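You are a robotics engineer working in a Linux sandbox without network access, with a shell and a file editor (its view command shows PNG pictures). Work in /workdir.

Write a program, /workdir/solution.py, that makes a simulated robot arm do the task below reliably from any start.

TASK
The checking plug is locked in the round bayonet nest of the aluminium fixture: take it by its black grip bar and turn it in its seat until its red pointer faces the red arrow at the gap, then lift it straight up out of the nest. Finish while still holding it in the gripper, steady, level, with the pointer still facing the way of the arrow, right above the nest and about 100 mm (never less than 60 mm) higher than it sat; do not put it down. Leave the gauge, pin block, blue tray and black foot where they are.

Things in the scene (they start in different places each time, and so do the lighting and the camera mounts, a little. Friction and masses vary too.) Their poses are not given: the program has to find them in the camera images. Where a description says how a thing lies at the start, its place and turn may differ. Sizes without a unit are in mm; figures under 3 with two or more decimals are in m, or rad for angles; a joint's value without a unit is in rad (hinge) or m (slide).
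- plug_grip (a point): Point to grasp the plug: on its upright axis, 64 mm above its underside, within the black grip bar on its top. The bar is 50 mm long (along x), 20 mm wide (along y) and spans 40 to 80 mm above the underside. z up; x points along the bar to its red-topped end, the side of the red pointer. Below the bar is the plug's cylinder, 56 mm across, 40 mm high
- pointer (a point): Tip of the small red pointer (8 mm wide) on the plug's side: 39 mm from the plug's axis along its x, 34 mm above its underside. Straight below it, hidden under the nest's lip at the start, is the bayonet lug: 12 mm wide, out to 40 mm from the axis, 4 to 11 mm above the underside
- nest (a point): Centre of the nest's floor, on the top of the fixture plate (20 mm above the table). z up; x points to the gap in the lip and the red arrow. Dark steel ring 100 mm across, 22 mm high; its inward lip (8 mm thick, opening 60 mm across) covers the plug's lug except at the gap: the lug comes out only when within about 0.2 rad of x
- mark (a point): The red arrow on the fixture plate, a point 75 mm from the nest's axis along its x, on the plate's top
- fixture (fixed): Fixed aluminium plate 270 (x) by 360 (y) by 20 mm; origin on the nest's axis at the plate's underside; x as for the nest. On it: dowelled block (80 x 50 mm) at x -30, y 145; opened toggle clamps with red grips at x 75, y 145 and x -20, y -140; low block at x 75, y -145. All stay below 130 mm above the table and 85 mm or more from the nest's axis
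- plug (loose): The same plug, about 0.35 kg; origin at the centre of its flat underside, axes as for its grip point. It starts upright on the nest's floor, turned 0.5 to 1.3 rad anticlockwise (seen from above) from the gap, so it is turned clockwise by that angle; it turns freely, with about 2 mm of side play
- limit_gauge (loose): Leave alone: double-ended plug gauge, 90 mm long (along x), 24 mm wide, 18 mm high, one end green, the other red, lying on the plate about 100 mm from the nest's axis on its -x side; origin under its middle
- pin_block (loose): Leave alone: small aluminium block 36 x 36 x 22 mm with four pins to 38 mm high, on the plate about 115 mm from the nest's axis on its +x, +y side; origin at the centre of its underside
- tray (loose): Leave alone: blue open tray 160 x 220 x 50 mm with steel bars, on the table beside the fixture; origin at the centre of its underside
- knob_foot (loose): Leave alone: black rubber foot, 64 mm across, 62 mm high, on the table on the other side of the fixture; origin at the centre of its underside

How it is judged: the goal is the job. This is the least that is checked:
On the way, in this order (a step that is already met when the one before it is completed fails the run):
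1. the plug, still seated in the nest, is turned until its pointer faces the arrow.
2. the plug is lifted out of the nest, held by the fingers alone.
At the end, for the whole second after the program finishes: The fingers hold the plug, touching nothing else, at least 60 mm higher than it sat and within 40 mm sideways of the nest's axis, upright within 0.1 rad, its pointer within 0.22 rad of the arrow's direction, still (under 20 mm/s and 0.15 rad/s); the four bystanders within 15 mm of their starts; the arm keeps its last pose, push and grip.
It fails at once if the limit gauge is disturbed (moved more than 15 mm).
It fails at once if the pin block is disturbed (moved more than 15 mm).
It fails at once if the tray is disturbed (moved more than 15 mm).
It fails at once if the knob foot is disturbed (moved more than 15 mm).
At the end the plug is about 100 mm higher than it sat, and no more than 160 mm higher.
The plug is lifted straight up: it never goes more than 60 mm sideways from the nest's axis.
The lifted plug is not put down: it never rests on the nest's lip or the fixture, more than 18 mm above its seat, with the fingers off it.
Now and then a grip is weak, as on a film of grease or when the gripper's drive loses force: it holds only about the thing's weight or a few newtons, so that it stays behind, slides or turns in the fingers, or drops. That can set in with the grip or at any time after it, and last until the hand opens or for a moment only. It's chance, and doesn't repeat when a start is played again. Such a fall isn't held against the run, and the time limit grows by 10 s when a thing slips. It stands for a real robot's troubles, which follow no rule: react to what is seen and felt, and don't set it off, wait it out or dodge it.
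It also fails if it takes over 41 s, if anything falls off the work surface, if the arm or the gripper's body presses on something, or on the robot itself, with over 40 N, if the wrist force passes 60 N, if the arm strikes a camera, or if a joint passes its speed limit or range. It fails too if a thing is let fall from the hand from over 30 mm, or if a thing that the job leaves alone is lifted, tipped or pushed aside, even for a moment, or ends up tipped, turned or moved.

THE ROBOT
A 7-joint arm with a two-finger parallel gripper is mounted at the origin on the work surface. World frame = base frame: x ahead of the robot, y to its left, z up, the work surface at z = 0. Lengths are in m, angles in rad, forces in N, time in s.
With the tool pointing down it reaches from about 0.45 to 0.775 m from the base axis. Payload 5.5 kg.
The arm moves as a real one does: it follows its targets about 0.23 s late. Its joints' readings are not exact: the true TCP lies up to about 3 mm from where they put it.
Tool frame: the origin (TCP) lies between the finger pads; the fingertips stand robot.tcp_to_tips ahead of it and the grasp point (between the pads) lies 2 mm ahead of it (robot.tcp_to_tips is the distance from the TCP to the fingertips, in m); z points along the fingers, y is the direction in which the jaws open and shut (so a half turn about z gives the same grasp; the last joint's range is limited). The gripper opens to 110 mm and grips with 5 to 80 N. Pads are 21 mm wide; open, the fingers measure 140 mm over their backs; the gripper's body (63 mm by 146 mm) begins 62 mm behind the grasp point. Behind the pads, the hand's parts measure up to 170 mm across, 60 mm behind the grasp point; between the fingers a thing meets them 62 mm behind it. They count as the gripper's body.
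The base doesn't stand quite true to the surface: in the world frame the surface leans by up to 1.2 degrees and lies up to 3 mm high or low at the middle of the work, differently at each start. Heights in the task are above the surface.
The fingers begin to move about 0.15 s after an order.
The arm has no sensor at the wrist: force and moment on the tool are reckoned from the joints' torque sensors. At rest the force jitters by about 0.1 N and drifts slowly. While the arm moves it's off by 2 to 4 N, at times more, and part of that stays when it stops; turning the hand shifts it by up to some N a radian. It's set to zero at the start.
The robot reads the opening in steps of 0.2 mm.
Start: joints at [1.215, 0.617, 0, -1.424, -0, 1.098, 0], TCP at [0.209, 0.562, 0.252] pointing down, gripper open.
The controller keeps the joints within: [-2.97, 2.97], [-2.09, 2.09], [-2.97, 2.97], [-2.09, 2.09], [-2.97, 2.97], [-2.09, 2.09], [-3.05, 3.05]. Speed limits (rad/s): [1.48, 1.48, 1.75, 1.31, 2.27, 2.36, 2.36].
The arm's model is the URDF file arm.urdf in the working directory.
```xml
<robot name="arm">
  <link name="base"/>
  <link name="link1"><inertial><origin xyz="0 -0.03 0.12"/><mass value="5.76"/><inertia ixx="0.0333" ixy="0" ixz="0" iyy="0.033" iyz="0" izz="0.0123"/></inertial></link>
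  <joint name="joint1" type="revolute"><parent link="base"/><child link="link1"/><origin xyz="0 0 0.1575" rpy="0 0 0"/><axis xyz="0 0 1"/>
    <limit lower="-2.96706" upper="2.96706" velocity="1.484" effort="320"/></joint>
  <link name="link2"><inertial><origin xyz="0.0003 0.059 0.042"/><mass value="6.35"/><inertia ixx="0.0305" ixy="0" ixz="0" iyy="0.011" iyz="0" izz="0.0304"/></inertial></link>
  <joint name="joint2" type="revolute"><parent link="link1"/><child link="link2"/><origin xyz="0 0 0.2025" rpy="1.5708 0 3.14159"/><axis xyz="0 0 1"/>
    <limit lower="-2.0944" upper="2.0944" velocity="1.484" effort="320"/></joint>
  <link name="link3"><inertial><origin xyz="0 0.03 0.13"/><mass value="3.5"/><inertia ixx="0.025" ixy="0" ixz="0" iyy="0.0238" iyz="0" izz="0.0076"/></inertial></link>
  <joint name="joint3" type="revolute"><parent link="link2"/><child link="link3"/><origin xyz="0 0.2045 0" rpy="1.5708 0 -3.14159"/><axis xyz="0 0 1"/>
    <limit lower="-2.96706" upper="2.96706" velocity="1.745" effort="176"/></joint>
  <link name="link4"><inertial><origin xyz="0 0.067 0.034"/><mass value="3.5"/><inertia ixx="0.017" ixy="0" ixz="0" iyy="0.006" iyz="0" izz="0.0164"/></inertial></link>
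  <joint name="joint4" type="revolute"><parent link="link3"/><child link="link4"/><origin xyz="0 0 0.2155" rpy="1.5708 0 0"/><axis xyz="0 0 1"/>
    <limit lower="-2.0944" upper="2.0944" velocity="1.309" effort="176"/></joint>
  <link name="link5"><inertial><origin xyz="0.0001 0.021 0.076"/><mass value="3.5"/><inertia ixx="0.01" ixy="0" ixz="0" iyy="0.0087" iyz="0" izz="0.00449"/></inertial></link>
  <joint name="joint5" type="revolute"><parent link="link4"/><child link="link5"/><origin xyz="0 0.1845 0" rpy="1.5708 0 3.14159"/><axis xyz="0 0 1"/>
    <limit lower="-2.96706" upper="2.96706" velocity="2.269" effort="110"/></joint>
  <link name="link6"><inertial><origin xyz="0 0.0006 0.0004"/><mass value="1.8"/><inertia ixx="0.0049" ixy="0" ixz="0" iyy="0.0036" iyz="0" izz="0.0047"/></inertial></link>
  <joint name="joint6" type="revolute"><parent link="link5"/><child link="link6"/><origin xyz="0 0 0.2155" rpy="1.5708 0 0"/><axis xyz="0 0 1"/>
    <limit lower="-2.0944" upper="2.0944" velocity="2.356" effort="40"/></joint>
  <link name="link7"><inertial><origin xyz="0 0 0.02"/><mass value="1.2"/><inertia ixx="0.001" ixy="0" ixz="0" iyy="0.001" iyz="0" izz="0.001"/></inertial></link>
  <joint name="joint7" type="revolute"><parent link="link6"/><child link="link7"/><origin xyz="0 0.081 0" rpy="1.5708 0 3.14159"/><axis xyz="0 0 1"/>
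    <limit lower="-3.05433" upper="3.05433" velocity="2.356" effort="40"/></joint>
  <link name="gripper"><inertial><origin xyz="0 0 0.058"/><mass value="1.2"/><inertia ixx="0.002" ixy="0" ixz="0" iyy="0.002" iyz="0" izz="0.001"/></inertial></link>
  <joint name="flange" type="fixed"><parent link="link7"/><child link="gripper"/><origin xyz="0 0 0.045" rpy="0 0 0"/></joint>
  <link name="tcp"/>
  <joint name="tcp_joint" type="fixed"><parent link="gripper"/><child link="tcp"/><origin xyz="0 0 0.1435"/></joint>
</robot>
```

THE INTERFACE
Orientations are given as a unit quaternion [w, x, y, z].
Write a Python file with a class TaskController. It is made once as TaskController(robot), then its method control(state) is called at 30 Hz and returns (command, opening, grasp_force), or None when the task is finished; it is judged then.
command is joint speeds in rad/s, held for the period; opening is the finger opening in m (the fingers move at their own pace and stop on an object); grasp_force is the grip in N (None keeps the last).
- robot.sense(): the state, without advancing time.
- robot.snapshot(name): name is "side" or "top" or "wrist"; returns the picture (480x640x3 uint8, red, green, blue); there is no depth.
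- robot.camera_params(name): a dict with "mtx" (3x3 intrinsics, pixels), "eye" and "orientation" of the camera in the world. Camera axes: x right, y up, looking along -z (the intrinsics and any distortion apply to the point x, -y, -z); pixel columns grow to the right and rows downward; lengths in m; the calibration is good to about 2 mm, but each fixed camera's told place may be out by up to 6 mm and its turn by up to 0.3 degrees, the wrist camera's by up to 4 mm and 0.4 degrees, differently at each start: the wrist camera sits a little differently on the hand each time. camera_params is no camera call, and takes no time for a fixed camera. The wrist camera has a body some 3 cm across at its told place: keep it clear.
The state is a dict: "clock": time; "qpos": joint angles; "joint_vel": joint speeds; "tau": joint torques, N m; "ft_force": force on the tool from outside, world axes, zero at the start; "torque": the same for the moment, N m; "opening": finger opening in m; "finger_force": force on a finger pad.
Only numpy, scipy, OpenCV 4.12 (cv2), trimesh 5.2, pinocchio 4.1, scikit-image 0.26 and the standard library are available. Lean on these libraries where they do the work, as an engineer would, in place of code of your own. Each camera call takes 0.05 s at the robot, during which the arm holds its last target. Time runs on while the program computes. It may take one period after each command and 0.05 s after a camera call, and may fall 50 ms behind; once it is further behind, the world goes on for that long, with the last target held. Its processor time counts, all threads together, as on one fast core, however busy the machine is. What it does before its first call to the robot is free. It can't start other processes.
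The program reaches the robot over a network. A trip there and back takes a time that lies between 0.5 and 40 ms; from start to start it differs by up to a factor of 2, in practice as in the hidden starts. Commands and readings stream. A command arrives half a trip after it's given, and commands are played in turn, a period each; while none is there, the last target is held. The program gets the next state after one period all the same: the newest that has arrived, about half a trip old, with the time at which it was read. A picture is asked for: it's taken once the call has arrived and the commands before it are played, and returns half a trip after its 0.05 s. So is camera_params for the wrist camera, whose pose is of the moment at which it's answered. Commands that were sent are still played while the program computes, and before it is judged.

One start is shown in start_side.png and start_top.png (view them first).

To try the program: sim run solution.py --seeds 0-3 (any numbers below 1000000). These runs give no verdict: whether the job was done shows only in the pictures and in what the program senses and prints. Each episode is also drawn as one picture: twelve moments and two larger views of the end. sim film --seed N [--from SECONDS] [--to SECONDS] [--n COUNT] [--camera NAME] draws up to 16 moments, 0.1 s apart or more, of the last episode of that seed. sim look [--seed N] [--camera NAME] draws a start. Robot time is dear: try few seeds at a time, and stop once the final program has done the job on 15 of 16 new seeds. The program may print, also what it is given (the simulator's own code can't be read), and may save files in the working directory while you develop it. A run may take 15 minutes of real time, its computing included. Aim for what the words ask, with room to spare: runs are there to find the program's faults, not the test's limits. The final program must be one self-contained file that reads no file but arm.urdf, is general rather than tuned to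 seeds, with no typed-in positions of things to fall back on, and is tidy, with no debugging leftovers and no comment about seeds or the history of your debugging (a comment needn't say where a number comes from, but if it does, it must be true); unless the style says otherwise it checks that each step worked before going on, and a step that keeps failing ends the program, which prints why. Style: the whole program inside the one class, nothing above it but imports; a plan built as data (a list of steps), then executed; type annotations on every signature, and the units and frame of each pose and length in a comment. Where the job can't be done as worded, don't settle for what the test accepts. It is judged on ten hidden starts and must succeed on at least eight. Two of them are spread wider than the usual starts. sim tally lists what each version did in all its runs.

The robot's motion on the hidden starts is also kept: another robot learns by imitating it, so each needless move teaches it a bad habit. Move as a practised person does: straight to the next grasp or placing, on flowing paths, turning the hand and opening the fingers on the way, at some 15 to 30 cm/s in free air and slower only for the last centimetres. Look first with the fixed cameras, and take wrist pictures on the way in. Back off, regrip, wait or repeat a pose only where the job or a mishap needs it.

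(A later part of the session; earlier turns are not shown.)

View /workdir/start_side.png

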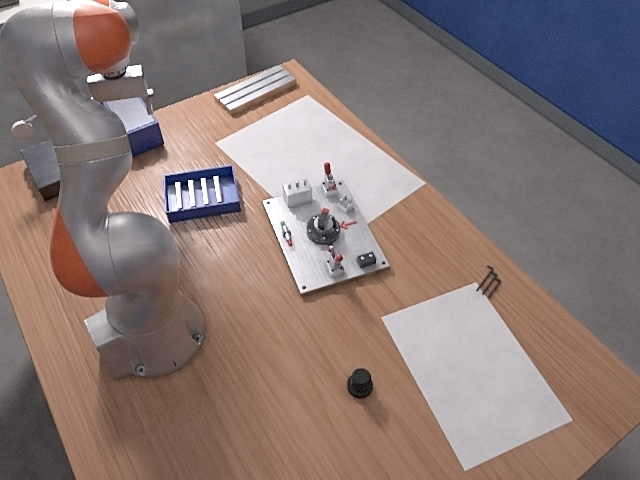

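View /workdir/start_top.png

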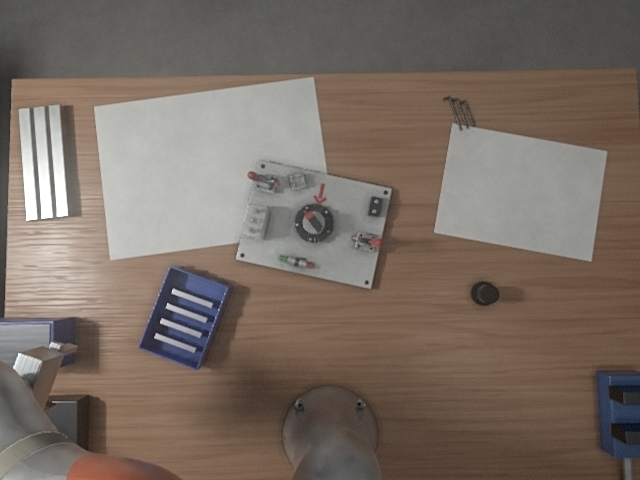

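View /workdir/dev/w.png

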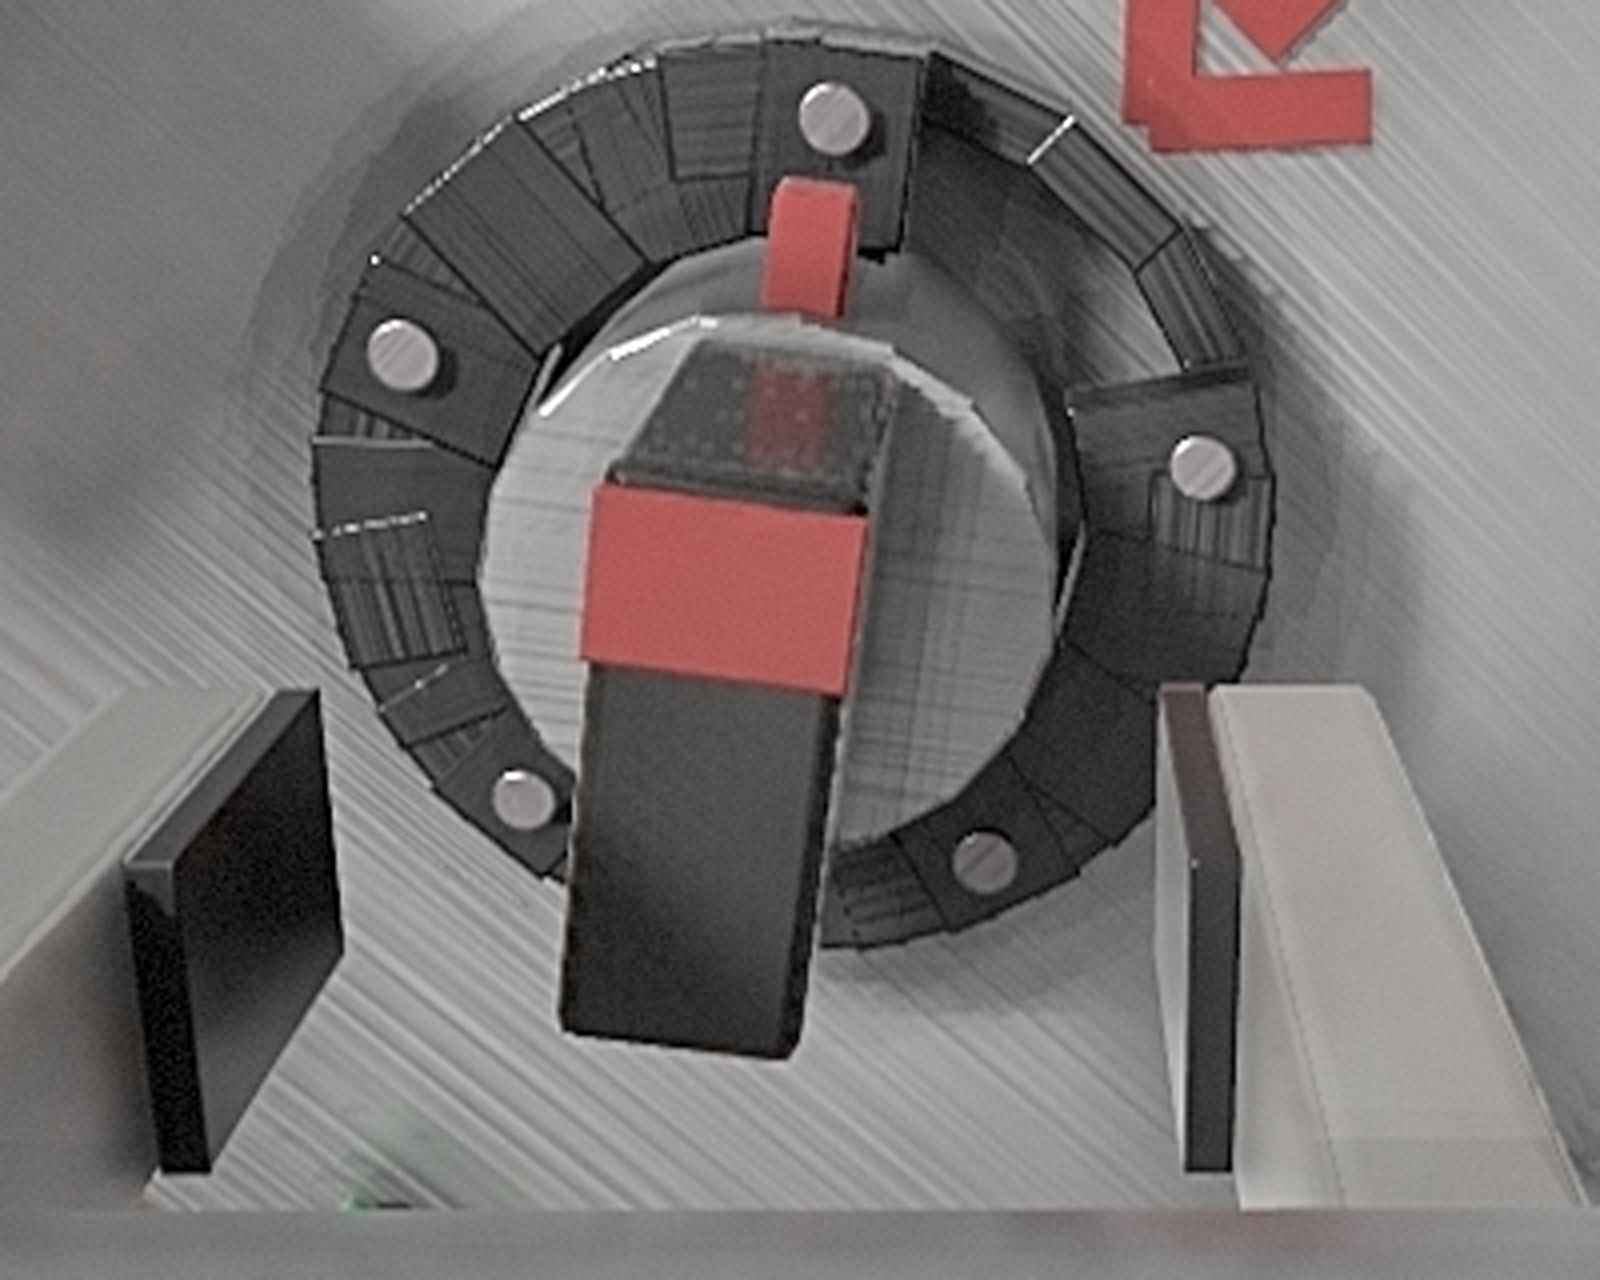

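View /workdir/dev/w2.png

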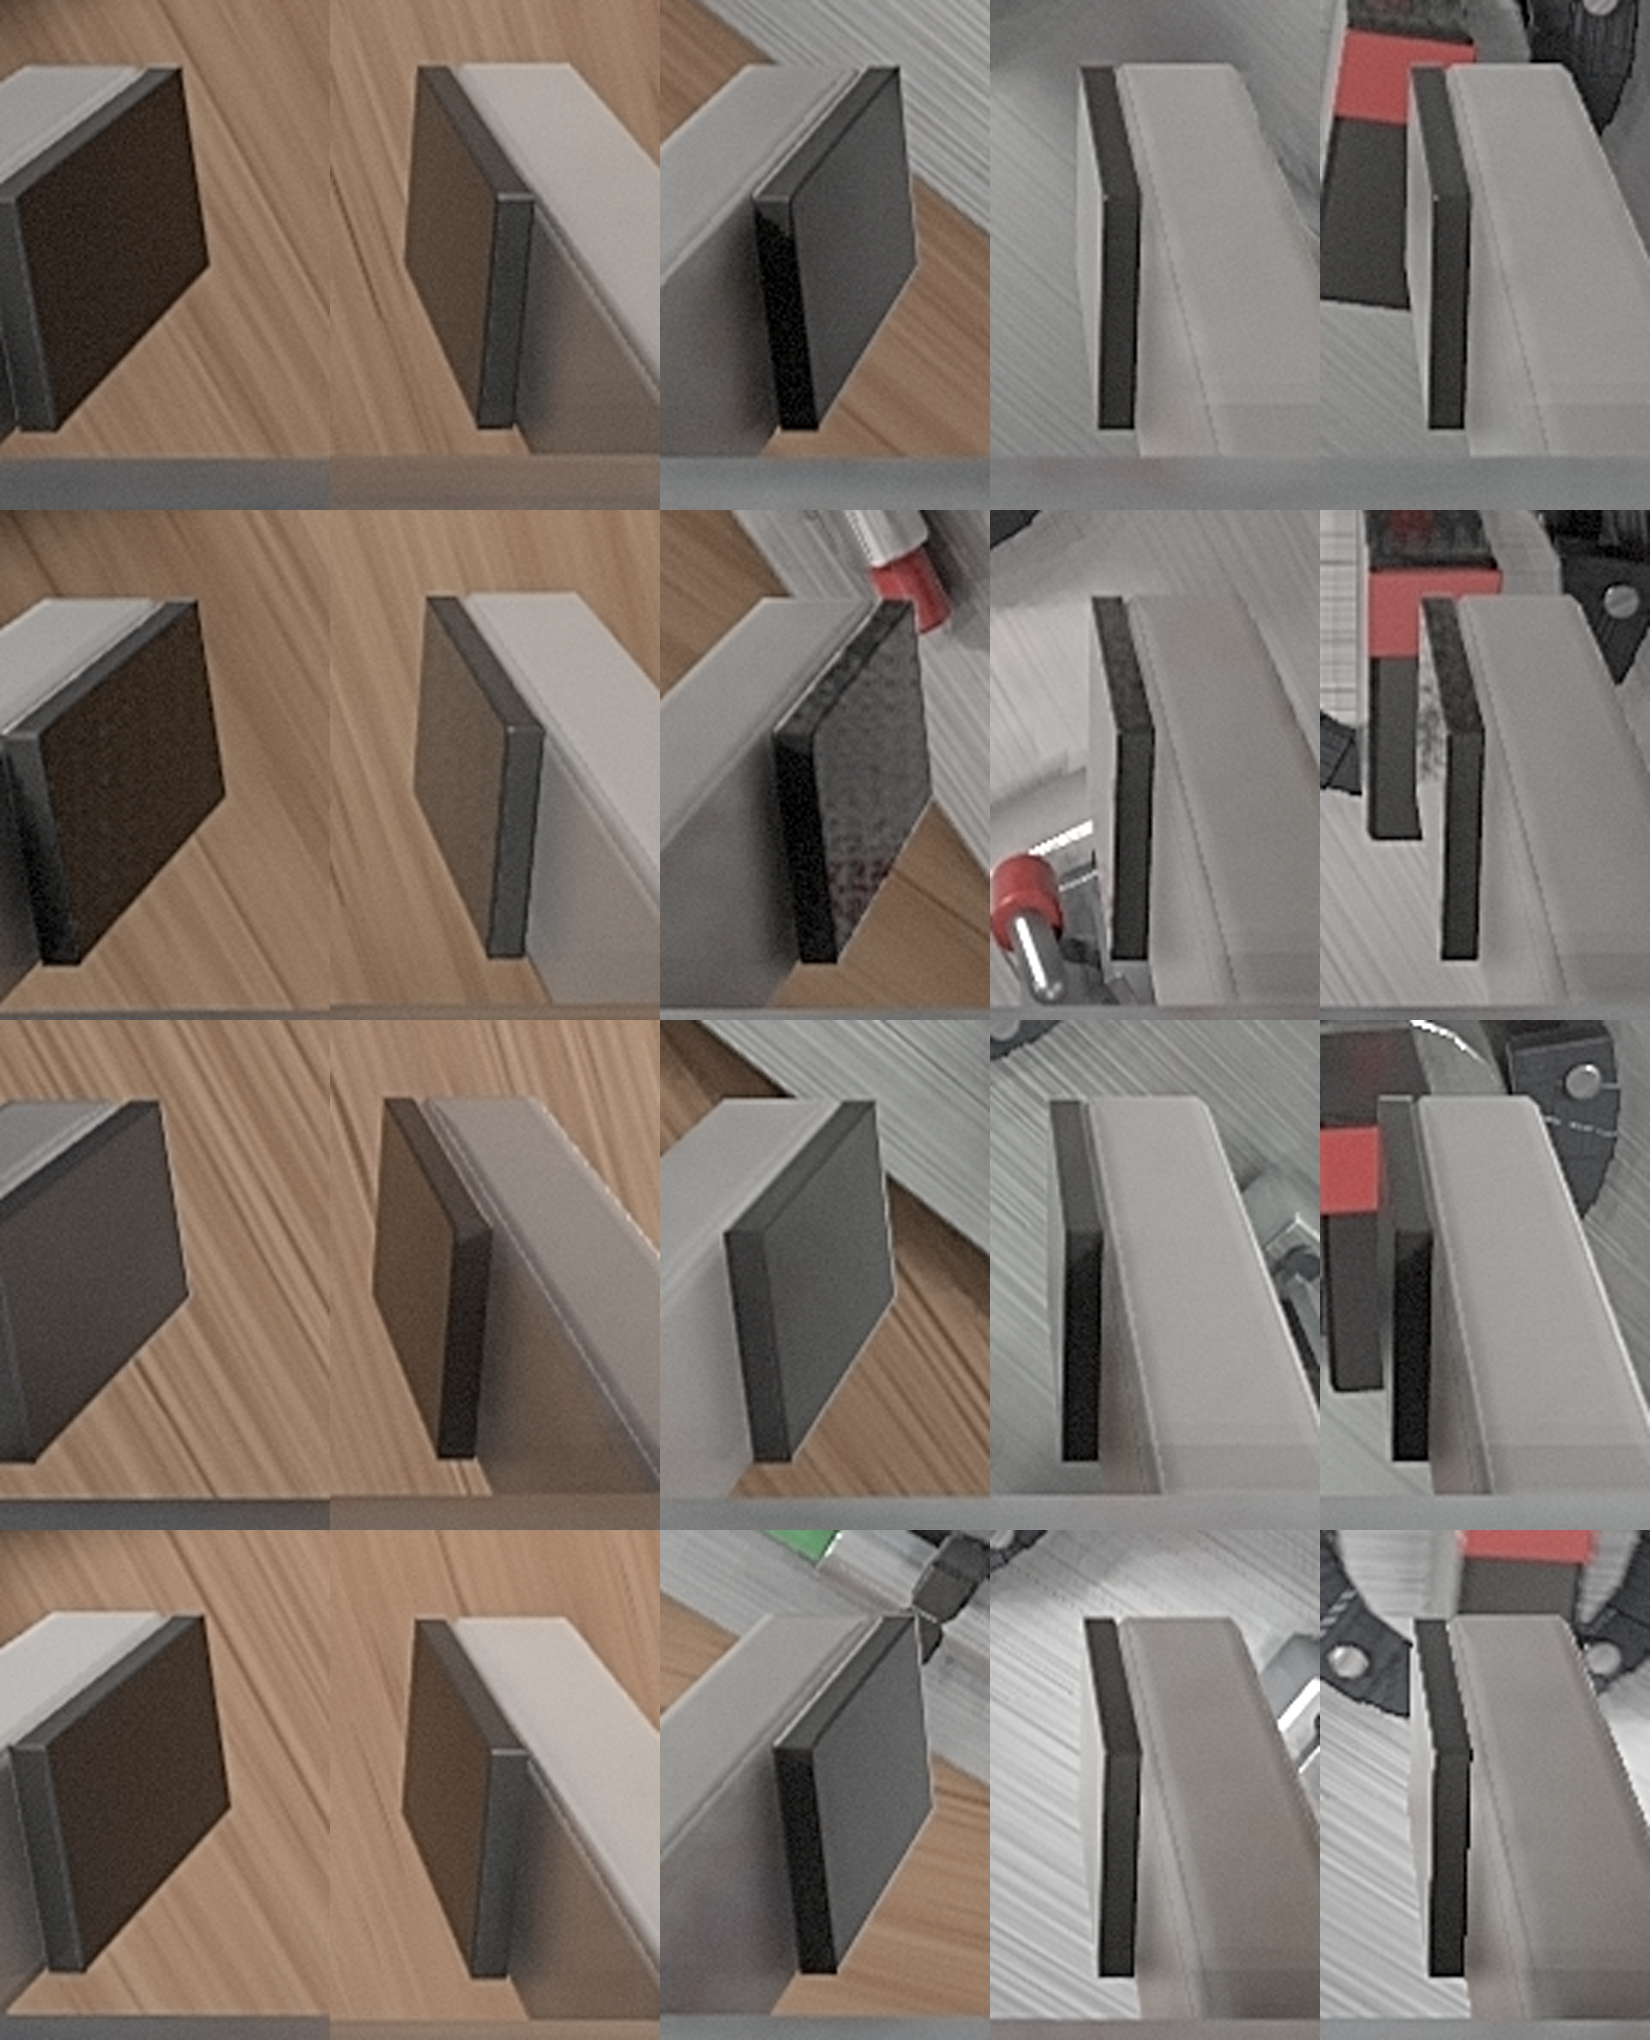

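```bash
cd /workdir; cat > dev/fit.py <<'E'
import pickle,cv2,numpy as np, pinocchio as pin, itertools,time,glob
from scipy.optimize import least_squares
from scipy.spatial.transform import Rotation as R
np.set_printoptions(precision=2,suppress=True,linewidth=160)
D=[pickle.load(open(f'dev/app{k}.pkl','rb')) for k in range(4)]
S=[pickle.load(open(f'dev/start{k}.pkl','rb')) for k in range(8)]
m=pin.buildModelFromUrdf('arm.urdf');da=m.createData()
def fk(q): pin.framesForwardKinematics(m,da,q);return da.oMf[m.getFrameId('tcp')].copy()
c=S[0]['wrist'][1];K=c['mtx']
cam0=fk(S[0]['state']['qpos']).inverse()*pin.SE3(R.from_quat(c['orientation'],scalar_first=True).as_matrix()@np.diag([1,-1,-1.]),c['eye'])
def proj(T,P):
    u=(P@T.rotation.T+T.translation)@K.T; return u[:,:2]/u[:,2:]
def box(x,y,z): return np.array(list(itertools.product(x,y,z)))*1e-3
def nud(T,x): return pin.SE3(T.rotation@pin.exp3(np.array(x[3:6])),T.translation+T.rotation@np.array(x[:3]))
def match(img,uv,reach):
    h=cv2.convexHull(uv.astype(np.float32),returnPoints=False)[:,0];out=[]
    for a,b in zip(h,np.roll(h,-1)):
        L=np.linalg.norm(uv[b]-uv[a]);n=max(int(L/4),1) if L>5 else 0
        out+=[(a,b,(k+.5)/n) for k in range(n)]
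    o=np.array(out);a=o[:,0].astype(int);b=o[:,1].astype(int);f=o[:,2:]
    p=uv[a]*(1-f)+uv[b]*f;t=uv[b]-uv[a];t/=np.linalg.norm(t,axis=1)[:,None];n=np.c_[t[:,1],-t[:,0]]
    s=np.arange(-reach-1,reach+1.1,.5);g=(p[:,None]+s[None,:,None]*n[:,None]).astype(np.float32)
    pr=cv2.remap(img,g[...,0],g[...,1],cv2.INTER_LINEAR,borderMode=cv2.BORDER_REPLICATE);d=pr[:,2:]-pr[:,:-2]
    i=d[:,1:-1].argmax(1)+1;r=np.arange(len(i));l,c,u=d[r,i-1],d[r,i],d[r,i+1]
    off=s[i+1]+.5*np.clip(.5*(l-u)/np.minimum(l-2*c+u,-1e-6),-1,1)
    return a,b,f,n,p+off[:,None]*n,c>3
def fit(model,x,sig,reaches):
    x0=x.copy()
    for reach in reaches:
        M=[match(im,uv,reach) for im,uv in model(x)]
        def res(x): return np.concatenate([(((uv[a]*(1-f)+uv[b]*f-p)*n).sum(1))[ok] for (im,uv),(a,b,f,n,p,ok) in zip(model(x),M)]+[(x-x0)/sig])
        o=least_squares(res,x,loss='cauchy',f_scale=max(reach/5,.5),x_scale=sig,max_nfev=10);x=o.x
    return x,np.median(abs(o.fun)),np.mean(abs(o.fun)<1)
gray=lambda im:cv2.GaussianBlur(im.astype(np.float32).mean(2),(0,0),1)
def red(im):
    r,g,b=cv2.split(im.astype(np.float32));return -cv2.GaussianBlur(np.minimum(r-g,r+b-2*g),(0,0),1)
def pads(op,d): return [box([-d[0],d[0]],[s*(op*500+d[4]),s*(op*500+d[1])],[d[2],d[3]]) for s in(1,-1)]
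if __name__=='__main__':
  ims=[gray(s['wrist'][0]) for s in S]
  d0=np.array([10.5,3,-14,14,0.])
  X=[]
  sig=np.r_[[.002]*3,[.004]*3]
  for im in ims:
    x,*q=fit(lambda x:[(im,proj(nud(cam0,x).inverse(),P)) for P in pads(.110446,d0)],np.zeros(6),sig,[16,12,8,4,3]);X.append(x);print(x*1e3,q)
  def model(y): return [(im,proj(nud(cam0,X[k]+y[5+6*k:11+6*k]).inverse(),P)) for k,im in enumerate(ims) for P in pads(.110446,y[:5])]
  y,*q=fit(model,np.r_[d0,np.zeros(48)],np.r_[.001,3,3,.001,.001,np.tile(sig,8)],[6,4,3,3]);print(y[:5],q);print((np.array(X)+y[5:].reshape(8,6))*1e3)
  out=[]
  for k in range(4):
    im=cv2.resize(S[k]['wrist'][0],None,fx=3,fy=3,interpolation=cv2.INTER_CUBIC)
    for _,uv in model(y)[2*k:2*k+2]: cv2.polylines(im,[cv2.convexHull((uv*3+1).round().astype(np.int32))],True,(0,255,0))
    out.append(im[840:1380,:1600])
  cv2.imwrite('dev/w.png',np.vstack(out)[...,::-1])
E
python3 dev/fit.py
```

View /workdir/dev/w.png

```text
[ 1.43  0.09  0.62  9.62 -1.03  5.49] [np.float64(0.3131905706271948), np.float64(0.8208955223880597)]
[ -0.37  -3.89  -3.3    0.49   0.91 -10.78] [np.float64(0.31751529392414324), np.float64(0.7714285714285715)]
[-0.18 -1.99 -1.69 10.03 -0.65  1.99] [np.float64(0.4393011849589413), np.float64(0.7891156462585034)]
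[  1.93  -2.71  -4.99   0.49   0.35 -23.14] [np.float64(0.40678456187395806), np.float64(0.808)]
[  1.6    2.    -2.43  -0.44 -12.25  -7.16] [np.float64(0.3508658355032116), np.float64(0.7681159420289855)]
[ 0.92  0.55 -4.95  0.45 -1.54 -1.82] [np.float64(0.4040713603497057), np.float64(0.7622377622377622)]
[-0.32 -1.57  0.59  1.62  0.55  1.3 ] [np.float64(0.4051475241446231), np.float64(0.6923076923076923)]
[ 2.59  0.63 -0.78 14.28  0.26  8.21] [np.float64(0.39037716695608005), np.float64(0.7293233082706767)]
[ 10.5    2.81 -12.56  14.     0.  ] [np.float64(0.22514267585525416), np.float64(0.9248395967002749)]
[[ -1.48  -0.48   0.51   8.29  13.67  -3.58]
 [ -0.3   -3.91  -2.01   0.93   2.69  -6.2 ]
 [ -1.88  -2.48  -0.34   9.17  10.22   0.95]
 [  0.23  -2.95  -3.83   1.3   11.34 -23.73]
 [ -0.82   1.82  -1.38  -0.07   4.03  -5.7 ]
 [ -1.28   0.47  -3.85   1.99  13.01  -1.04]
 [ -0.67  -1.82   2.22   2.52   2.3    0.5 ]
 [  0.98   0.17  -0.47  13.84   6.57   0.11]]
```

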